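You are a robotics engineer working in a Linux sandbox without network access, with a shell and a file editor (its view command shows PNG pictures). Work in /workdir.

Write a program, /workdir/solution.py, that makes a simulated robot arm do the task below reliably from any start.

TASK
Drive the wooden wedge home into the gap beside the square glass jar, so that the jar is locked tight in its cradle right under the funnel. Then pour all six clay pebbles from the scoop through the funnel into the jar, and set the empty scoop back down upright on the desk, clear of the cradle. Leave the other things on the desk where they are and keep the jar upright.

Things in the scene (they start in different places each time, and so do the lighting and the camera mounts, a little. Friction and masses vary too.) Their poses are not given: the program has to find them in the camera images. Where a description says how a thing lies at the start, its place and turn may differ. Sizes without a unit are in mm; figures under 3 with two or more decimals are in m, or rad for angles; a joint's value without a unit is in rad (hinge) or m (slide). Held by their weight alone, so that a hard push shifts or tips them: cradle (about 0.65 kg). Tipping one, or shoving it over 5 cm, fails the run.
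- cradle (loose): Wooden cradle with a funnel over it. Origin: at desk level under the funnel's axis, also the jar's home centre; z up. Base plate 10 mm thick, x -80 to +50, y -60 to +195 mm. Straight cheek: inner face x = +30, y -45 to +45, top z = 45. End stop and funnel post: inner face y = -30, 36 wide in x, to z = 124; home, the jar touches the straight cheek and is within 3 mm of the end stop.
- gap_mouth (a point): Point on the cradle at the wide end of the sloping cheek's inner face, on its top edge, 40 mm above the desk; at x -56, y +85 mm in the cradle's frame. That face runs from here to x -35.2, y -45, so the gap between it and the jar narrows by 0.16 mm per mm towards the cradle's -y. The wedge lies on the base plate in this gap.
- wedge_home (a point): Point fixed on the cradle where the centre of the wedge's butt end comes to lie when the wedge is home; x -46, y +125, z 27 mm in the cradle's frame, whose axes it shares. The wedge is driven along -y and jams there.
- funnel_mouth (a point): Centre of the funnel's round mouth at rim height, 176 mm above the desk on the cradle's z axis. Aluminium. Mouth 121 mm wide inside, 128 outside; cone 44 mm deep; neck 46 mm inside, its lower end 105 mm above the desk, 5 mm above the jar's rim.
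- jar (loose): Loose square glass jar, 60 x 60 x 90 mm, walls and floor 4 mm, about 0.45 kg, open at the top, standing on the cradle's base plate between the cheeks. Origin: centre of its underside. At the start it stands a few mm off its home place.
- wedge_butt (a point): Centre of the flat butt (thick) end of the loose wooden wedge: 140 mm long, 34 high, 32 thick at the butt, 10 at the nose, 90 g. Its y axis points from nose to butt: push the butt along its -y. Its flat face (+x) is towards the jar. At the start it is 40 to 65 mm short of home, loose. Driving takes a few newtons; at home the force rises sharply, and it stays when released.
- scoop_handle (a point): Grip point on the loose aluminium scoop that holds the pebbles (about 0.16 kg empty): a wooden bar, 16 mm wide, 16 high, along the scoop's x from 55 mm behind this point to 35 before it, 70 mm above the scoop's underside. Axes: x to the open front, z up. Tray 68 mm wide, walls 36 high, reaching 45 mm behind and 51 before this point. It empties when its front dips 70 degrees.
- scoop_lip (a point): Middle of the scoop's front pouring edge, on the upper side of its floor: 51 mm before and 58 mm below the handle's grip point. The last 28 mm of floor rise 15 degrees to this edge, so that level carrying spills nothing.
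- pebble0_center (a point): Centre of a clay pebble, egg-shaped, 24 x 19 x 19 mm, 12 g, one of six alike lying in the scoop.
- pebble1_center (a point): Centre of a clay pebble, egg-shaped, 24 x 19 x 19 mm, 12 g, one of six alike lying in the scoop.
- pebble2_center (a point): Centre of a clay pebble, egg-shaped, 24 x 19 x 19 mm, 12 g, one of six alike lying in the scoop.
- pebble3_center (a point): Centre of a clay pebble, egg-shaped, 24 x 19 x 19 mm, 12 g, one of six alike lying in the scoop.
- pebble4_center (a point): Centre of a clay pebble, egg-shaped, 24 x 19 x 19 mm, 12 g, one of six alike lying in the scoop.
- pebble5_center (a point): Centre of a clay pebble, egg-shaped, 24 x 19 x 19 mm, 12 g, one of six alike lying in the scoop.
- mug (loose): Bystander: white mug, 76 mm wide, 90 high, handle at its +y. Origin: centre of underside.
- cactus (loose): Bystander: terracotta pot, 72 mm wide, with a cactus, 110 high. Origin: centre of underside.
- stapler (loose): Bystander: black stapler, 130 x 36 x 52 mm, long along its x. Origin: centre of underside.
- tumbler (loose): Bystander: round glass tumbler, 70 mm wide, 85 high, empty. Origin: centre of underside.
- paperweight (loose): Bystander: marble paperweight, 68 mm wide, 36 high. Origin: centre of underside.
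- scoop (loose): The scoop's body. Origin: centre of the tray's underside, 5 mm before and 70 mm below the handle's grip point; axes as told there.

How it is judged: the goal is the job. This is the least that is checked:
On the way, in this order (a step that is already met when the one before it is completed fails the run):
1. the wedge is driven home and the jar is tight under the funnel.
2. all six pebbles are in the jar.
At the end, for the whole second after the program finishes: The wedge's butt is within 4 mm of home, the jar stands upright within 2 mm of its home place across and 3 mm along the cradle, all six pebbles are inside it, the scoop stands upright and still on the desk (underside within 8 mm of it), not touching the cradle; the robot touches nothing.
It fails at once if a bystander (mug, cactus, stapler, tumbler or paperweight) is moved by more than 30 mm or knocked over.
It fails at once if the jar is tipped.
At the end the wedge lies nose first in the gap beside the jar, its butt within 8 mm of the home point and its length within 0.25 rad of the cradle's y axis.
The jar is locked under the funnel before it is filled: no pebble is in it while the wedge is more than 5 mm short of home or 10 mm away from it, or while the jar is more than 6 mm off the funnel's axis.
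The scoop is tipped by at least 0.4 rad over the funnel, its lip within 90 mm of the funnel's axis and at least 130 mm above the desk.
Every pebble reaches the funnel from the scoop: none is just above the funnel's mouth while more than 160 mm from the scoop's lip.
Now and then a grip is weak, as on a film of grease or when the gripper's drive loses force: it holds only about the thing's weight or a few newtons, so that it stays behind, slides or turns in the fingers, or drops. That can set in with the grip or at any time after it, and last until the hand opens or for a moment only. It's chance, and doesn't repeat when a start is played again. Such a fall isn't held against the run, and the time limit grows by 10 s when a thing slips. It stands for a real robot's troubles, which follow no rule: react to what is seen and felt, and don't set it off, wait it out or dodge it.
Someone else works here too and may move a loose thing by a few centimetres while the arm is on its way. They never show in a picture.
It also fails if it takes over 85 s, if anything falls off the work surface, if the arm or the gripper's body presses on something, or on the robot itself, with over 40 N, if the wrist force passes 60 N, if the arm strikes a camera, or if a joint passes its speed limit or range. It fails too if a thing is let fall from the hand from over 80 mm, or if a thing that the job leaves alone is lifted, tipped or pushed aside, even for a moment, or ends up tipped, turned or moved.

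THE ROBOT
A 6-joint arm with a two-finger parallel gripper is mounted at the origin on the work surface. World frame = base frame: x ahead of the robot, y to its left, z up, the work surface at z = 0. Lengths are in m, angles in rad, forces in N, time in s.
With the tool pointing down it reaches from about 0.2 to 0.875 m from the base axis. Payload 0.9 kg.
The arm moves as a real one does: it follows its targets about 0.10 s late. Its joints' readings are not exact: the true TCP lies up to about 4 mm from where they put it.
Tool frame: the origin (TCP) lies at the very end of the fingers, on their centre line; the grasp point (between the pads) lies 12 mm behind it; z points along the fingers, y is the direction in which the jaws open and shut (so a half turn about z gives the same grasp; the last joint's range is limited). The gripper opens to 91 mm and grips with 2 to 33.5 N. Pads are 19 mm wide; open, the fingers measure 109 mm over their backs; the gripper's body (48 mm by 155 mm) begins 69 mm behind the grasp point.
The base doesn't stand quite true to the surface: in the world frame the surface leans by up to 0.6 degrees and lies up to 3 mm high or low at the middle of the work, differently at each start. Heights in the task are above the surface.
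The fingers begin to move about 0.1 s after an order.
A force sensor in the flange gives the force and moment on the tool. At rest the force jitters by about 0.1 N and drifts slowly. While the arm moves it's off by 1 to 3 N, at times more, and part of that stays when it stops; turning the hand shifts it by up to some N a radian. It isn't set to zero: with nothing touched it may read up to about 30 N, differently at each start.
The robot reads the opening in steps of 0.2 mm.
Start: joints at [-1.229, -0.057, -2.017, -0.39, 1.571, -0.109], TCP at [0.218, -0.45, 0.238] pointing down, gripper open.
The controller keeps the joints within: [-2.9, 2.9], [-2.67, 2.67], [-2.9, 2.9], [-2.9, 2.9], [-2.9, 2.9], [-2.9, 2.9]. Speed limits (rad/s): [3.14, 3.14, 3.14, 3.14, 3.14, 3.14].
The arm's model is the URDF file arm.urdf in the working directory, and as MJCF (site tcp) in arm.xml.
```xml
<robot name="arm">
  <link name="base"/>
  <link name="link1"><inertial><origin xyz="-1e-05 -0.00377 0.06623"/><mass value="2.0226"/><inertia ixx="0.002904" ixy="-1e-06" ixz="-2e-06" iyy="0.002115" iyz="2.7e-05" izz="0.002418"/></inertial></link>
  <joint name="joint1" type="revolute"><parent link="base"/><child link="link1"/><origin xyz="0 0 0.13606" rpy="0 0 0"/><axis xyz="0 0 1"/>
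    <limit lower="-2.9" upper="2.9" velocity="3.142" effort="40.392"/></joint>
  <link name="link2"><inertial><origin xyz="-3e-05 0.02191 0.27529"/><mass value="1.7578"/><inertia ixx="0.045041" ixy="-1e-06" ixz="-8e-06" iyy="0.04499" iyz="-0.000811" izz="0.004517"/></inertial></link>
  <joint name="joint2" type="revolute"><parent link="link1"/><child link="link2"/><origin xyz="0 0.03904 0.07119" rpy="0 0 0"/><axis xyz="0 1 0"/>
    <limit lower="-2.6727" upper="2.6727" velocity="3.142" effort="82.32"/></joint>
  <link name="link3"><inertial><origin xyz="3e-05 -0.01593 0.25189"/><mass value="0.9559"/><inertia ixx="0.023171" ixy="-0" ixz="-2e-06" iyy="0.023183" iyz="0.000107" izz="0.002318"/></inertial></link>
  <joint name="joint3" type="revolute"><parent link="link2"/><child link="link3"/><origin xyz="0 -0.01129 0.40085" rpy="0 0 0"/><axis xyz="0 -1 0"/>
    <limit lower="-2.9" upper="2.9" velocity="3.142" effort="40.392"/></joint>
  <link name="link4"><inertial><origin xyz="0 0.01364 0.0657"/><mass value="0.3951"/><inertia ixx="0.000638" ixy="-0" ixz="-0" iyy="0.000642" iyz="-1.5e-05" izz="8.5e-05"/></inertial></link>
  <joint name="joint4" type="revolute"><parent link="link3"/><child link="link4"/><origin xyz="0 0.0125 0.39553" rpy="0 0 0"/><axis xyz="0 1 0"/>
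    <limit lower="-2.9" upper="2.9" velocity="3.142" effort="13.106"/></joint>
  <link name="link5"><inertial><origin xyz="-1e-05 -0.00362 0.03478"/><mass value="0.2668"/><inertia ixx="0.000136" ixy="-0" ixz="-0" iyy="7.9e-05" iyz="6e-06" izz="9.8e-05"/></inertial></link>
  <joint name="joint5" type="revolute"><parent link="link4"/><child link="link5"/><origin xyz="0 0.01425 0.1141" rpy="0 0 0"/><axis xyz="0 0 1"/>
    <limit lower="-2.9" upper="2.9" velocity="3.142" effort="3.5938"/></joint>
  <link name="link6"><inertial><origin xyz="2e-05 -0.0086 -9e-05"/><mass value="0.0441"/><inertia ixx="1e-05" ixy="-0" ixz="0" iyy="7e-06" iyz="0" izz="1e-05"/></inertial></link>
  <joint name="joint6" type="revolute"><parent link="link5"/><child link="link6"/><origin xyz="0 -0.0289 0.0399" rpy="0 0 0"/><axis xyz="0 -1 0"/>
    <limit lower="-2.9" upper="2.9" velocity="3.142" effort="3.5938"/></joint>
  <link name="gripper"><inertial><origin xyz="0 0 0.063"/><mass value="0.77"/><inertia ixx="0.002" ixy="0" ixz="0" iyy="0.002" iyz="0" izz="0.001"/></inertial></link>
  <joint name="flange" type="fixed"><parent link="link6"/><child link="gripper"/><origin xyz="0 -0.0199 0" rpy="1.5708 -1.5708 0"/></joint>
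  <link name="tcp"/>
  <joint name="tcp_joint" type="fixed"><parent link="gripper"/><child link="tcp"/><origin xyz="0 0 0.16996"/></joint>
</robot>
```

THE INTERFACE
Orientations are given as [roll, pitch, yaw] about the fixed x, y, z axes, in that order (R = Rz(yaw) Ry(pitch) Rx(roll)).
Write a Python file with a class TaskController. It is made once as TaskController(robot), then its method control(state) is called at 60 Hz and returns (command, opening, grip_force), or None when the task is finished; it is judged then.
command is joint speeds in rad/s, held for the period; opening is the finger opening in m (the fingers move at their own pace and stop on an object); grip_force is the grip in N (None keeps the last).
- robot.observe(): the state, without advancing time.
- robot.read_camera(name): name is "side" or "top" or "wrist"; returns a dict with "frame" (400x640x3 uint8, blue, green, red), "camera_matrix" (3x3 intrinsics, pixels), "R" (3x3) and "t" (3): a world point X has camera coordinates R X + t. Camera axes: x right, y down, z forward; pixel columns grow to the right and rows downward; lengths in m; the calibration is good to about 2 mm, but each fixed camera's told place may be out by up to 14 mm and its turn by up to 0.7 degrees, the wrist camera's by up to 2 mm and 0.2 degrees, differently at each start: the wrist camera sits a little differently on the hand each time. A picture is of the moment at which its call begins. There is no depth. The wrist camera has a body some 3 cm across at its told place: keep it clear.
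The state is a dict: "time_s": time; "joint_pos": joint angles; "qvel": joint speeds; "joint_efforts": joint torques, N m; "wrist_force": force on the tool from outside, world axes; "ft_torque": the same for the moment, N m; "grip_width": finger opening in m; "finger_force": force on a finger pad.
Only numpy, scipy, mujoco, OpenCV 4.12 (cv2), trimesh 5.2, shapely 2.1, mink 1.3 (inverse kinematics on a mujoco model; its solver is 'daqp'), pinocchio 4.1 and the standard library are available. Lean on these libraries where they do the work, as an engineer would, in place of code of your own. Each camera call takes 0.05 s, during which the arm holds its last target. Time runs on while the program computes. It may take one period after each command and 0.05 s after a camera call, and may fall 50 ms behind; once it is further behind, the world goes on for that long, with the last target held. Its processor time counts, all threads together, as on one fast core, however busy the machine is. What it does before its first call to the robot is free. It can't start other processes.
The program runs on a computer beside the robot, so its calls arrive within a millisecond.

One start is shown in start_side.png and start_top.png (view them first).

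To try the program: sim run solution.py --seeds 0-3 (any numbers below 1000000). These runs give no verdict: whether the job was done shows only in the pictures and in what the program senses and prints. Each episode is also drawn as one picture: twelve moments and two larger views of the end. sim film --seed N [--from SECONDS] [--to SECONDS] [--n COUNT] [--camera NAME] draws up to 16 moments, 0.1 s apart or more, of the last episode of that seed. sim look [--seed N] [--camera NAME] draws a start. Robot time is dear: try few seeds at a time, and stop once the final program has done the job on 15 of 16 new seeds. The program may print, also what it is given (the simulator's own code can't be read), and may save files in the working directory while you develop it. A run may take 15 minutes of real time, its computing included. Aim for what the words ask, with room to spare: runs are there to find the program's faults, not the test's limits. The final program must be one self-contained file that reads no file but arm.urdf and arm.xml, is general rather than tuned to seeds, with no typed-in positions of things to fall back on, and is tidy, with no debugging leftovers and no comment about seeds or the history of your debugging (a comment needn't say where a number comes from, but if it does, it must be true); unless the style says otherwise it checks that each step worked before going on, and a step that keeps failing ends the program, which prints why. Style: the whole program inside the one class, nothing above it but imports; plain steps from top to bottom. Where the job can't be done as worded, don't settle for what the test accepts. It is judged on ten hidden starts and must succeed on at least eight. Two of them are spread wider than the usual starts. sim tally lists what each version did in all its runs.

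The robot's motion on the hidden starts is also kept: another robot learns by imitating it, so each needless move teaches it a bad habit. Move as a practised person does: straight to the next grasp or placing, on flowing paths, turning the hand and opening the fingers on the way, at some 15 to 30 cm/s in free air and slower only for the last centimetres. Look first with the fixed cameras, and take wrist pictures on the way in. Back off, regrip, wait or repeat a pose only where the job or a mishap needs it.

```bash
cd /workdir; ls -la; cat arm.xml; sim --help; nproc
```

View /workdir/start_side.png

View /workdir/start_top.png

```text
total 744
drwxr-xr-x  3 agent agent   4096 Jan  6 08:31 .
drwxr-xr-x 23 root  root    4096 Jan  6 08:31 ..
-rw-r--r--  1 agent agent   3027 Jan  1  1970 arm.urdf
-rw-r--r--  1 agent agent   2070 Jan  1  1970 arm.xml
drwxr-xr-x  2 agent agent   4096 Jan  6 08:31 pics
-rw-r--r--  1 agent agent 361261 Jan  1  1970 start_side.png
-rw-r--r--  1 agent agent 375279 Jan  1  1970 start_top.png
<mujoco model="arm">
  <compiler angle="radian" eulerseq="XYZ"/>
  <worldbody>
    <body name="link1" pos="0 0 0.13606" euler="0 0 0">
      <joint name="joint1" axis="0 0 1" range="-2.9 2.9" armature="0.183"/>
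      <inertial pos="-1e-05 -0.00377 0.06623" mass="2.0226" fullinertia="0.002904 0.002115 0.002418 -1e-06 -2e-06 2.7e-05"/>
      <body name="link2" pos="0 0.03904 0.07119" euler="0 0 0">
        <joint name="joint2" axis="0 1 0" range="-2.6727 2.6727" armature="0.322"/>
        <inertial pos="-3e-05 0.02191 0.27529" mass="1.7578" fullinertia="0.045041 0.04499 0.004517 -1e-06 -8e-06 -0.000811"/>
        <body name="link3" pos="0 -0.01129 0.40085" euler="0 0 0">
          <joint name="joint3" axis="0 -1 0" range="-2.9 2.9" armature="0.103"/>
          <inertial pos="3e-05 -0.01593 0.25189" mass="0.9559" fullinertia="0.023171 0.023183 0.002318 -0 -2e-06 0.000107"/>
          <body name="link4" pos="0 0.0125 0.39553" euler="0 0 0">
            <joint name="joint4" axis="0 1 0" range="-2.9 2.9" armature="0.0243"/>
            <inertial pos="0 0.01364 0.0657" mass="0.3951" fullinertia="0.000638 0.000642 8.5e-05 -0 -0 -1.5e-05"/>
            <body name="link5" pos="0 0.01425 0.1141" euler="0 0 0">
              <joint name="joint5" axis="0 0 1" range="-2.9 2.9" armature="0.00705"/>
              <inertial pos="-1e-05 -0.00362 0.03478" mass="0.2668" fullinertia="0.000136 7.9e-05 9.8e-05 -0 -0 6e-06"/>
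              <body name="link6" pos="0 -0.0289 0.0399" euler="0 0 0">
                <joint name="joint6" axis="0 -1 0" range="-2.9 2.9" armature="0.00328"/>
                <inertial pos="2e-05 -0.0086 -9e-05" mass="0.0441" fullinertia="1e-05 7e-06 1e-05 -0 0 0"/>
                <body name="gripper" pos="0 -0.0199 0" euler="1.5708 -1.5708 0">
                  <inertial pos="0 0 0.063" mass="0.77" diaginertia="0.002 0.002 0.001"/>
                  <site name="tcp" pos="0 0 0.16996"/>
                </body>
              </body>
            </body>
          </body>
        </body>
      </body>
    </body>
  </worldbody>
</mujoco>usage: sim [-h] {run,look,film,tally} ...

positional arguments:
  {run,look,film,tally}

options:
  -h, --help            show this help message and exit
4
```

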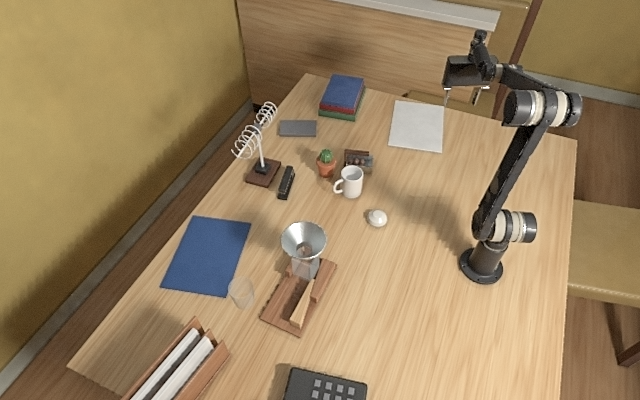

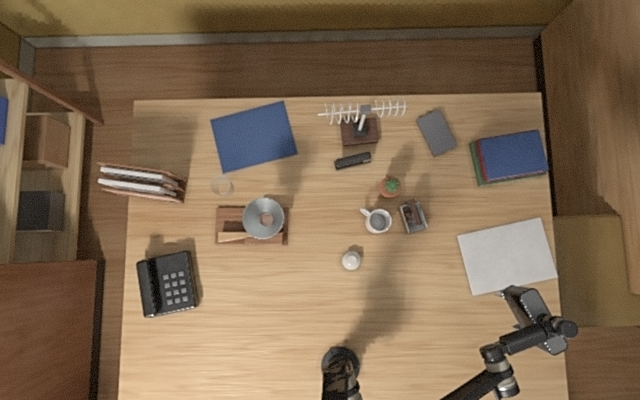

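```bash
cd /workdir; for c in run look film tally; do sim $c --help; done; ls pics; for s in 0 1 2 3; do sim look --seed $s; done; ls pics; python -c "import sys;print(sys.version)"; pip list 2>/dev/null
```

```text
usage: sim run [-h] [--seeds SEEDS] [--film] program

positional arguments:
  program

options:
  -h, --help     show this help message and exit
  --seeds SEEDS
  --film
usage: sim look [-h] [--seed SEED] [--camera CAMERA]

options:
  -h, --help       show this help message and exit
  --seed SEED
  --camera CAMERA
usage: sim film [-h] [--seed SEED] [--from START] [--to STOP] [--n N]
                [--camera CAMERA]

options:
  -h, --help       show this help message and exit
  --seed SEED
  --from START
  --to STOP
  --n N
  --camera CAMERA
usage: sim tally [-h] [program]

positional arguments:
  program

options:
  -h, --help  show this help message and exit
picture: /workdir/pics/look_1.png
picture: /workdir/pics/look_2.png
picture: /workdir/pics/look_3.png
picture: /workdir/pics/look_4.png
look_1.png
look_2.png
look_3.png
look_4.png
3.13.15 (main, Aug  5 2026, 12:25:43) [GCC 15.3.0]
```

View /workdir/pics/look_1.png

View /workdir/pics/look_2.png

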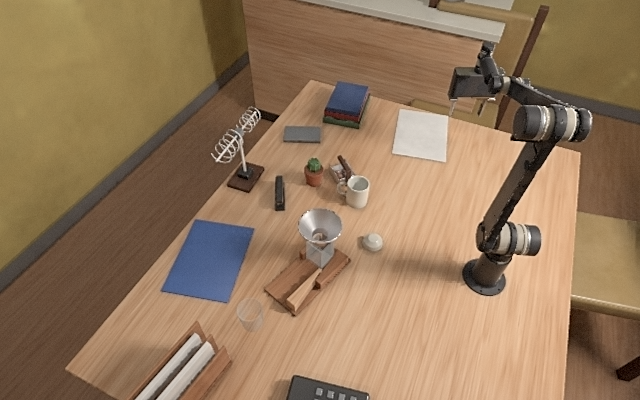

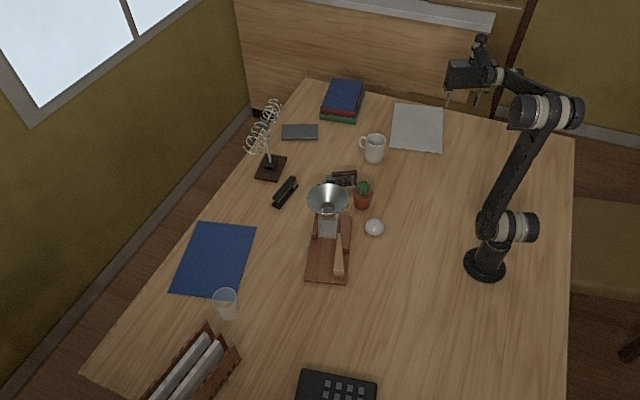

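```bash
cd /workdir; mkdir -p dev data; cat > dev/cap.py <<'E'
import numpy as np, pickle, os, time
class TaskController:
    def __init__(s, robot):
        s.r=robot
        d={'state':robot.observe()}
        for n in ('side','top','wrist'):
            d[n]=robot.read_camera(n)
        d['top2']=robot.read_camera('top')
        i=len([f for f in os.listdir('data') if f.startswith('start')])
        pickle.dump(d,open(f'data/start_{i}.pkl','wb'))
        print(i,d['state'])
        for n in ('side','top','wrist'):
            c=d[n]; print(n,np.round(c['camera_matrix'],1).tolist(),np.round(c['R'],3).tolist(),np.round(-np.array(c['R']).T@c['t'],3))
    def control(s,st): return None
E
sim run dev/cap.py --seeds 0-1; ls data; for s in $(seq 4 23); do sim look --seed $s --camera top >/dev/null; done; ls pics
```

```text
seed 0: ran (1.5 s)
  peaks (forces smoothed over 0.04 s; joint_speed as a share of its limit): {'wrist_N': 0.13, 'joint_speed': 0.0}
  printed:
    0 {'time_s': 0.0, 'joint_pos': array([-1.22790707, -0.05489606, -2.01997782, -0.38683129,  1.57223907,
           -0.10925418]), 'qvel': array([ 1.60890955e-03, -7.13561957e-04, -2.78350301e-03, -1.10538966e-03,
           -2.36832175e-03,  7.78131831e-05]), 'joint_efforts': array([-1.96401947e-02, -8.41861294e+00,  9.38910894e+00, -1.97237697e+00,
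            1.68758470e-04,  1.52337877e-03]), 'wrist_force': array([  4.2784283 ,   7.82587597, -13.08300008]), 'ft_torque': array([ 0.24140366, -0.02200598,  0.06632205]), 'finger_force': 0.0, 'grip_width': 0.09114}
    side [[411.9, 0.0, 317.8], [0.0, 411.9, 203.8], [0.0, 0.0, 1.0]] [[-0.907, -0.422, 0.015], [-0.332, 0.693, -0.64], [0.26, -0.585, -0.768]] [0.201 0.805 1.106]
    top [[359.7, 0.0, 316.6], [0.0, 359.7, 206.4], [0.0, 0.0, 1.0]] [[-0.013, -1.0, -0.004], [-0.989, 0.014, -0.15], [0.15, 0.002, -0.989]] [0.372 0.042 1.258]
    wrist [[386.9, 0.0, 314.0], [0.0, 386.9, 200.6], [0.0, 0.0, 1.0]] [[-0.9, -0.436, -0.003], [-0.42, 0.865, 0.276], [-0.118, 0.25, -0.961]] [ 0.261 -0.509  0.385]
seed 1: ran (1.5 s)
  peaks (forces smoothed over 0.04 s; joint_speed as a share of its limit): {'wrist_N': 0.01, 'joint_speed': 0.0}
  printed:
    1 {'time_s': 0.0, 'joint_pos': array([-1.23051458, -0.05488297, -2.01743912, -0.38684528,  1.56773363,
           -0.10910453]), 'qvel': array([-3.89842391e-04,  5.49558770e-04, -1.88812124e-03, -4.14429616e-05,
            3.36162192e-03,  2.61967654e-03]), 'joint_efforts': array([ 7.05328392e-02, -8.46307816e+00,  1.03896933e+01, -1.98251637e+00,
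            4.35404809e-02,  3.52962316e-03]), 'wrist_force': array([ 1.05564863, -7.74387918, -3.38127069]), 'ft_torque': array([ 0.02038896,  0.00673167, -0.00091311]), 'finger_force': 0.0, 'grip_width': 0.09114}
    side [[411.9, 0.0, 317.8], [0.0, 411.9, 203.8], [0.0, 0.0, 1.0]] [[-0.922, -0.386, -0.002], [-0.294, 0.707, -0.643], [0.25, -0.592, -0.766]] [0.209 0.826 1.118]
    top [[359.7, 0.0, 316.6], [0.0, 359.7, 206.4], [0.0, 0.0, 1.0]] [[-0.02, -1.0, -0.007], [-0.988, 0.021, -0.15], [0.15, 0.004, -0.989]] [0.354 0.063 1.272]
    wrist [[386.9, 0.0, 314.0], [0.0, 386.9, 200.6], [0.0, 0.0, 1.0]] [[-0.901, -0.433, 0.002], [-0.416, 0.867, 0.274], [-0.12, 0.246, -0.962]] [ 0.26  -0.51   0.387]
2 run
start_0.pkl
start_1.pkl
look_1.png
look_10.png
look_11.png
look_12.png
look_13.png
look_14.png
look_15.png
look_16.png
look_17.png
look_18.png
look_19.png
look_2.png
look_20.png
look_21.png
look_22.png
look_23.png
look_24.png
look_3.png
look_4.png
look_5.png
look_6.png
look_7.png
look_8.png
look_9.png
```

```bash
cd /workdir; cat > dev/mont.py <<'E'
import cv2,numpy as np
ims=[cv2.resize(cv2.imread(f'pics/look_{i}.png')[110:330,170:490],None,fx=1.5,fy=1.5,interpolation=cv2.INTER_CUBIC) for i in range(5,25)]
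cv2.imwrite('m.png',np.vstack([np.hstack(ims[i:i+4]) for i in range(0,20,4)]))
import pickle
d=pickle.load(open('data/start_0.pkl','rb'))
up=lambda a,f:cv2.resize(a,None,fx=f,fy=f,interpolation=cv2.INTER_CUBIC)
cv2.imwrite('m2.png',np.vstack([up(d['top']['frame'][140:280,190:470],5),up(d['side']['frame'][140:330,180:460],5)]))
cv2.imwrite('m3.png',d['wrist']['frame'])
E
python dev/mont.py
```

View /workdir/m.png

View /workdir/m2.png

View /workdir/m3.png

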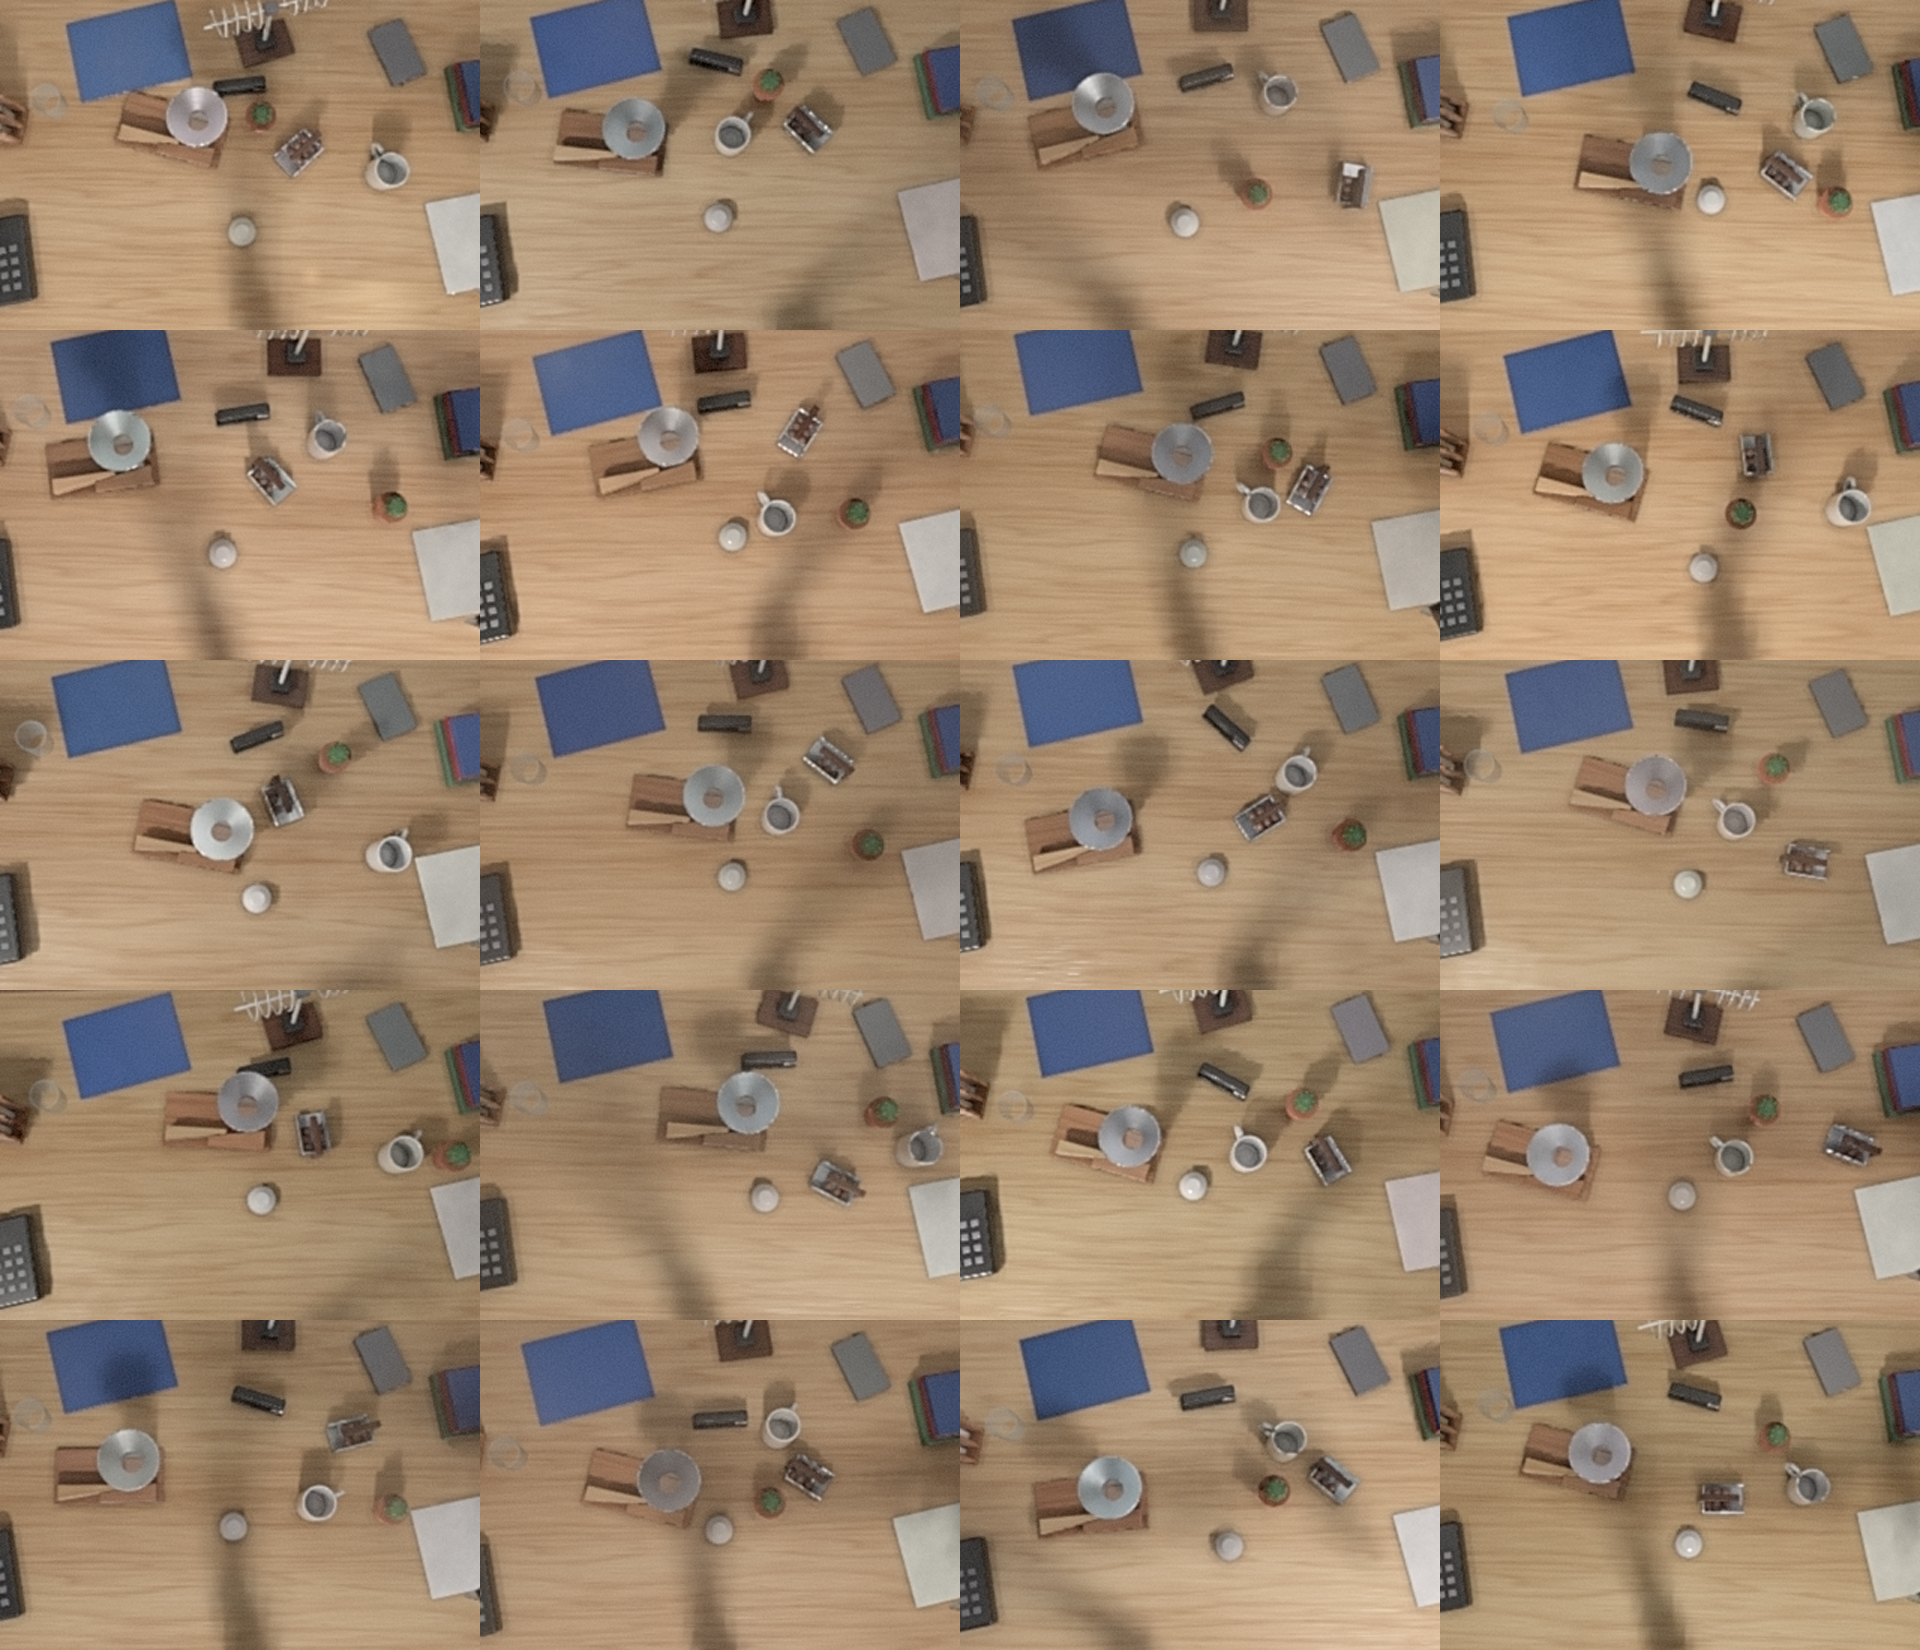

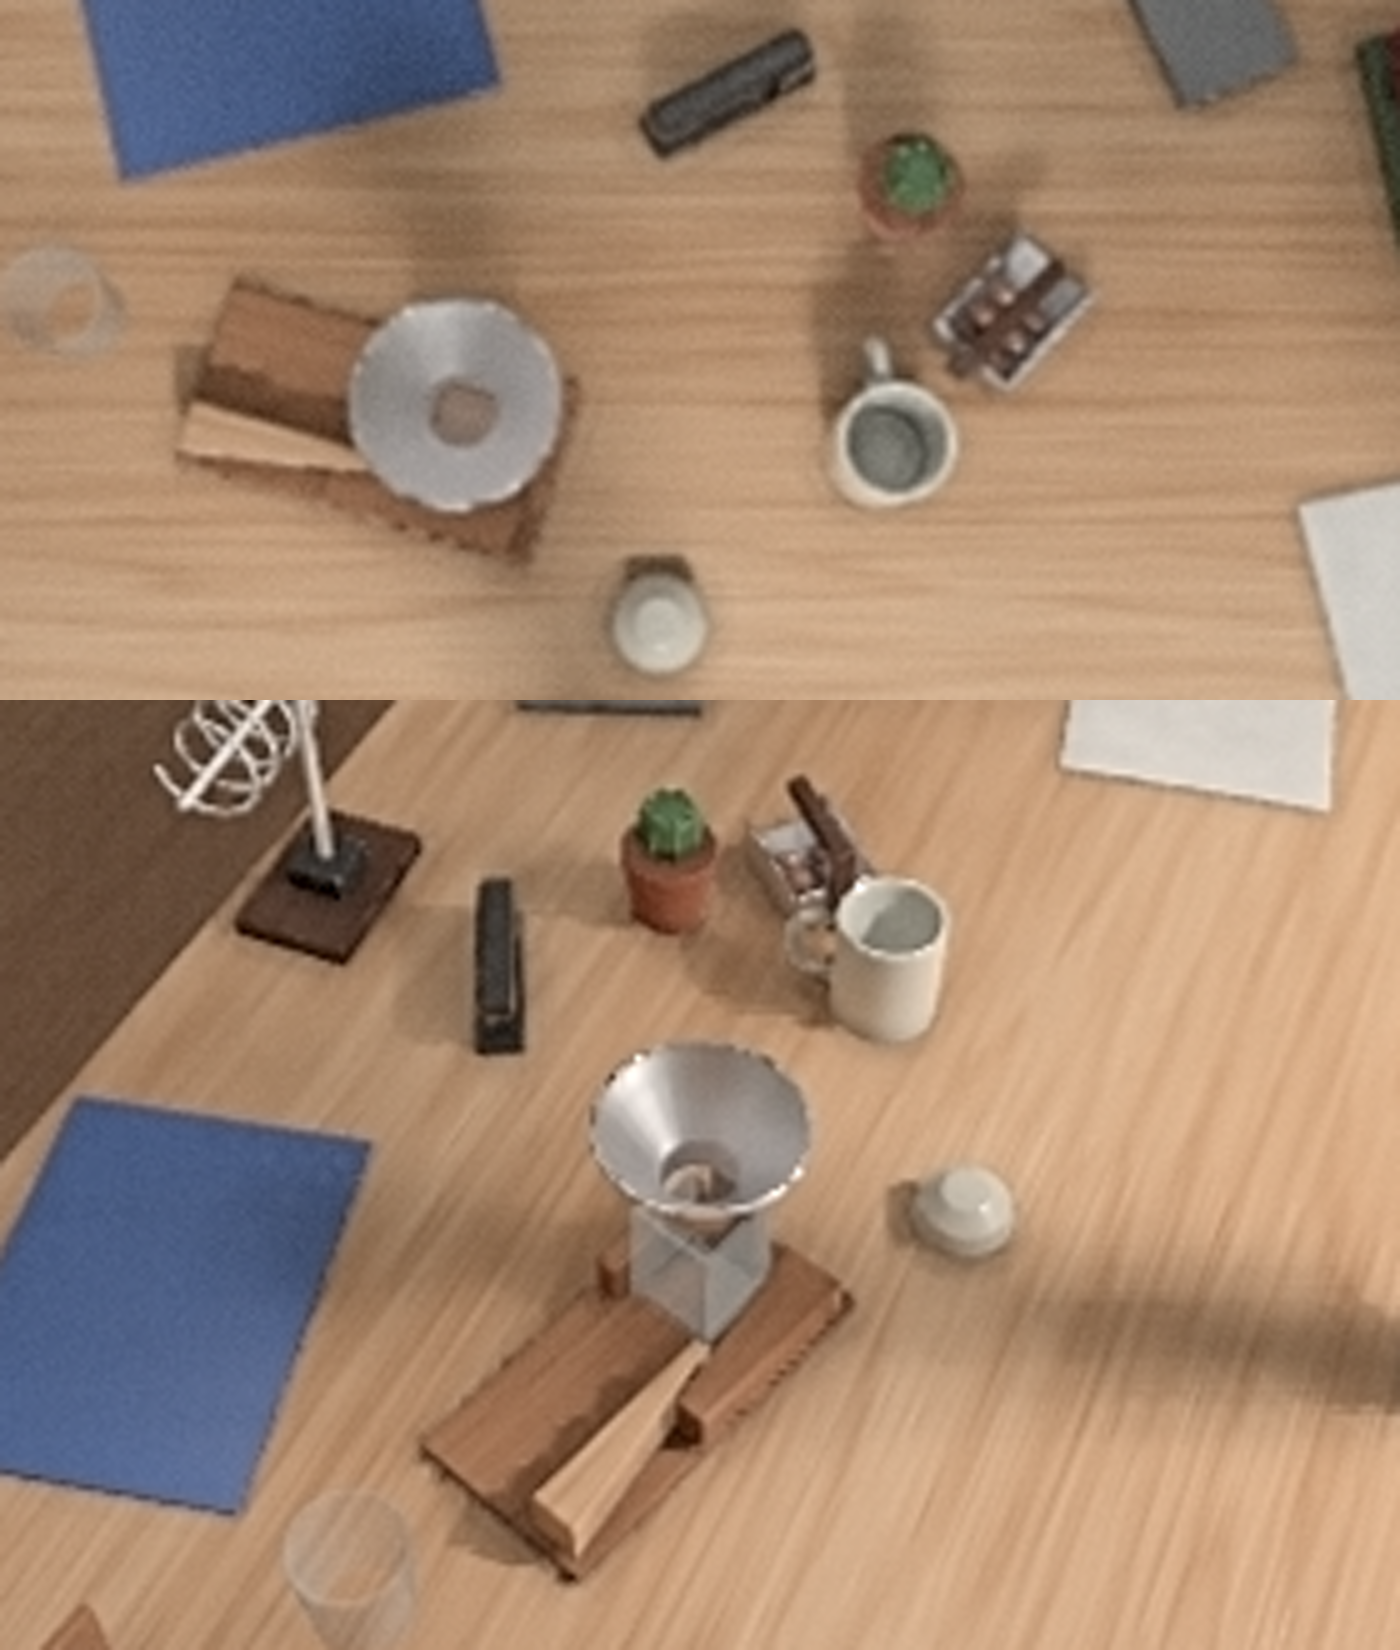

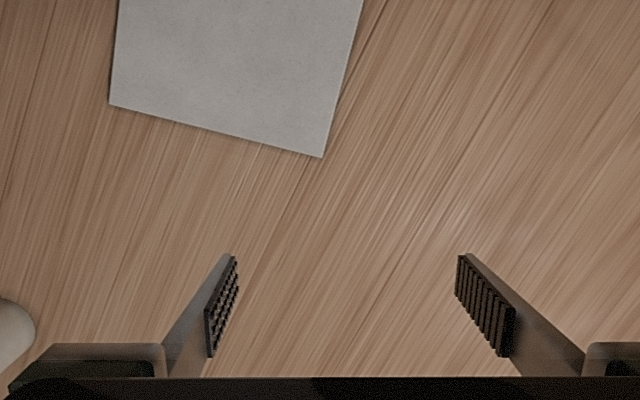

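```bash
cd /workdir; cat > dev/util.py <<'E'
import numpy as np,pickle,cv2,mujoco
def back(c,uv,z):
    R=np.array(c['R']);o=-R.T@c['t'];d=R.T@np.linalg.solve(c['camera_matrix'],[*uv,1]);return o+d*(z-o[2])/d[2]
def proj(c,X):
    p=(np.asarray(X)@np.array(c['R']).T+c['t'])@np.array(c['camera_matrix']).T;return p[...,:2]/p[...,2:]
up=lambda a,f:cv2.resize(a,None,fx=f,fy=f,interpolation=cv2.INTER_CUBIC)
def grid(ims,n):
    ims=list(ims)
    while len(ims)%n: ims.append(np.zeros_like(ims[0]))
    return np.vstack([np.hstack(ims[i:i+n]) for i in range(0,len(ims),n)])
m=mujoco.MjModel.from_xml_path('/workdir/arm.xml');dd=mujoco.MjData(m)
def fk(q):
    dd.qpos[:]=q;mujoco.mj_kinematics(m,dd);return dd.site_xpos[0].copy(),dd.site_xmat[0].reshape(3,3).copy()
E
cd dev; python -c "
from util import *
np.set_printoptions(precision=4,suppress=True)
for i in (0,1):
  d=pickle.load(open(f'../data/start_{i}.pkl','rb'))
  p,R=fk(d['state']['joint_pos']);c=d['wrist'];print(p,R,R.T@(-c['R'].T@c['t']-p),R.T@c['R'].T,sep='\n')
d=pickle.load(open('../data/start_0.pkl','rb'));c=d['top']
print(back(c,(281,220.8),.176),back(c,(190+190/5,140+430/5),.044),back(c,(190+960/5,140+372/5),.078),back(c,(190+1060/5,140+268/5),.078))
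print(np.std(c['frame'].astype(float)-d['top2']['frame']))
"
```

```text
[ 0.2182 -0.4483  0.2357]
[[ 0.4369 -0.8995 -0.0011]
 [-0.8995 -0.4369  0.0075]
 [-0.0073 -0.0023 -1.    ]]
[ 0.0718 -0.0124 -0.15  ]
[[-0.0011 -0.9631 -0.269 ]
 [ 1.     -0.0009 -0.0008]
 [ 0.0006 -0.269   0.9631]]
[ 0.2165 -0.4501  0.237 ]
[[ 0.4344 -0.9007 -0.0045]
 [-0.9007 -0.4344  0.0036]
 [-0.0052  0.0025 -1.    ]]
[ 0.0718 -0.0124 -0.15  ]
[[-0.0011 -0.9631 -0.269 ]
 [ 1.     -0.0009 -0.0008]
 [ 0.0006 -0.269   0.9631]]
[0.4936 0.1532 0.176 ] [0.4932 0.3463 0.044 ] [ 0.5214 -0.1704  0.078 ] [ 0.5903 -0.2398  0.078 ]
3.967708180263974
```

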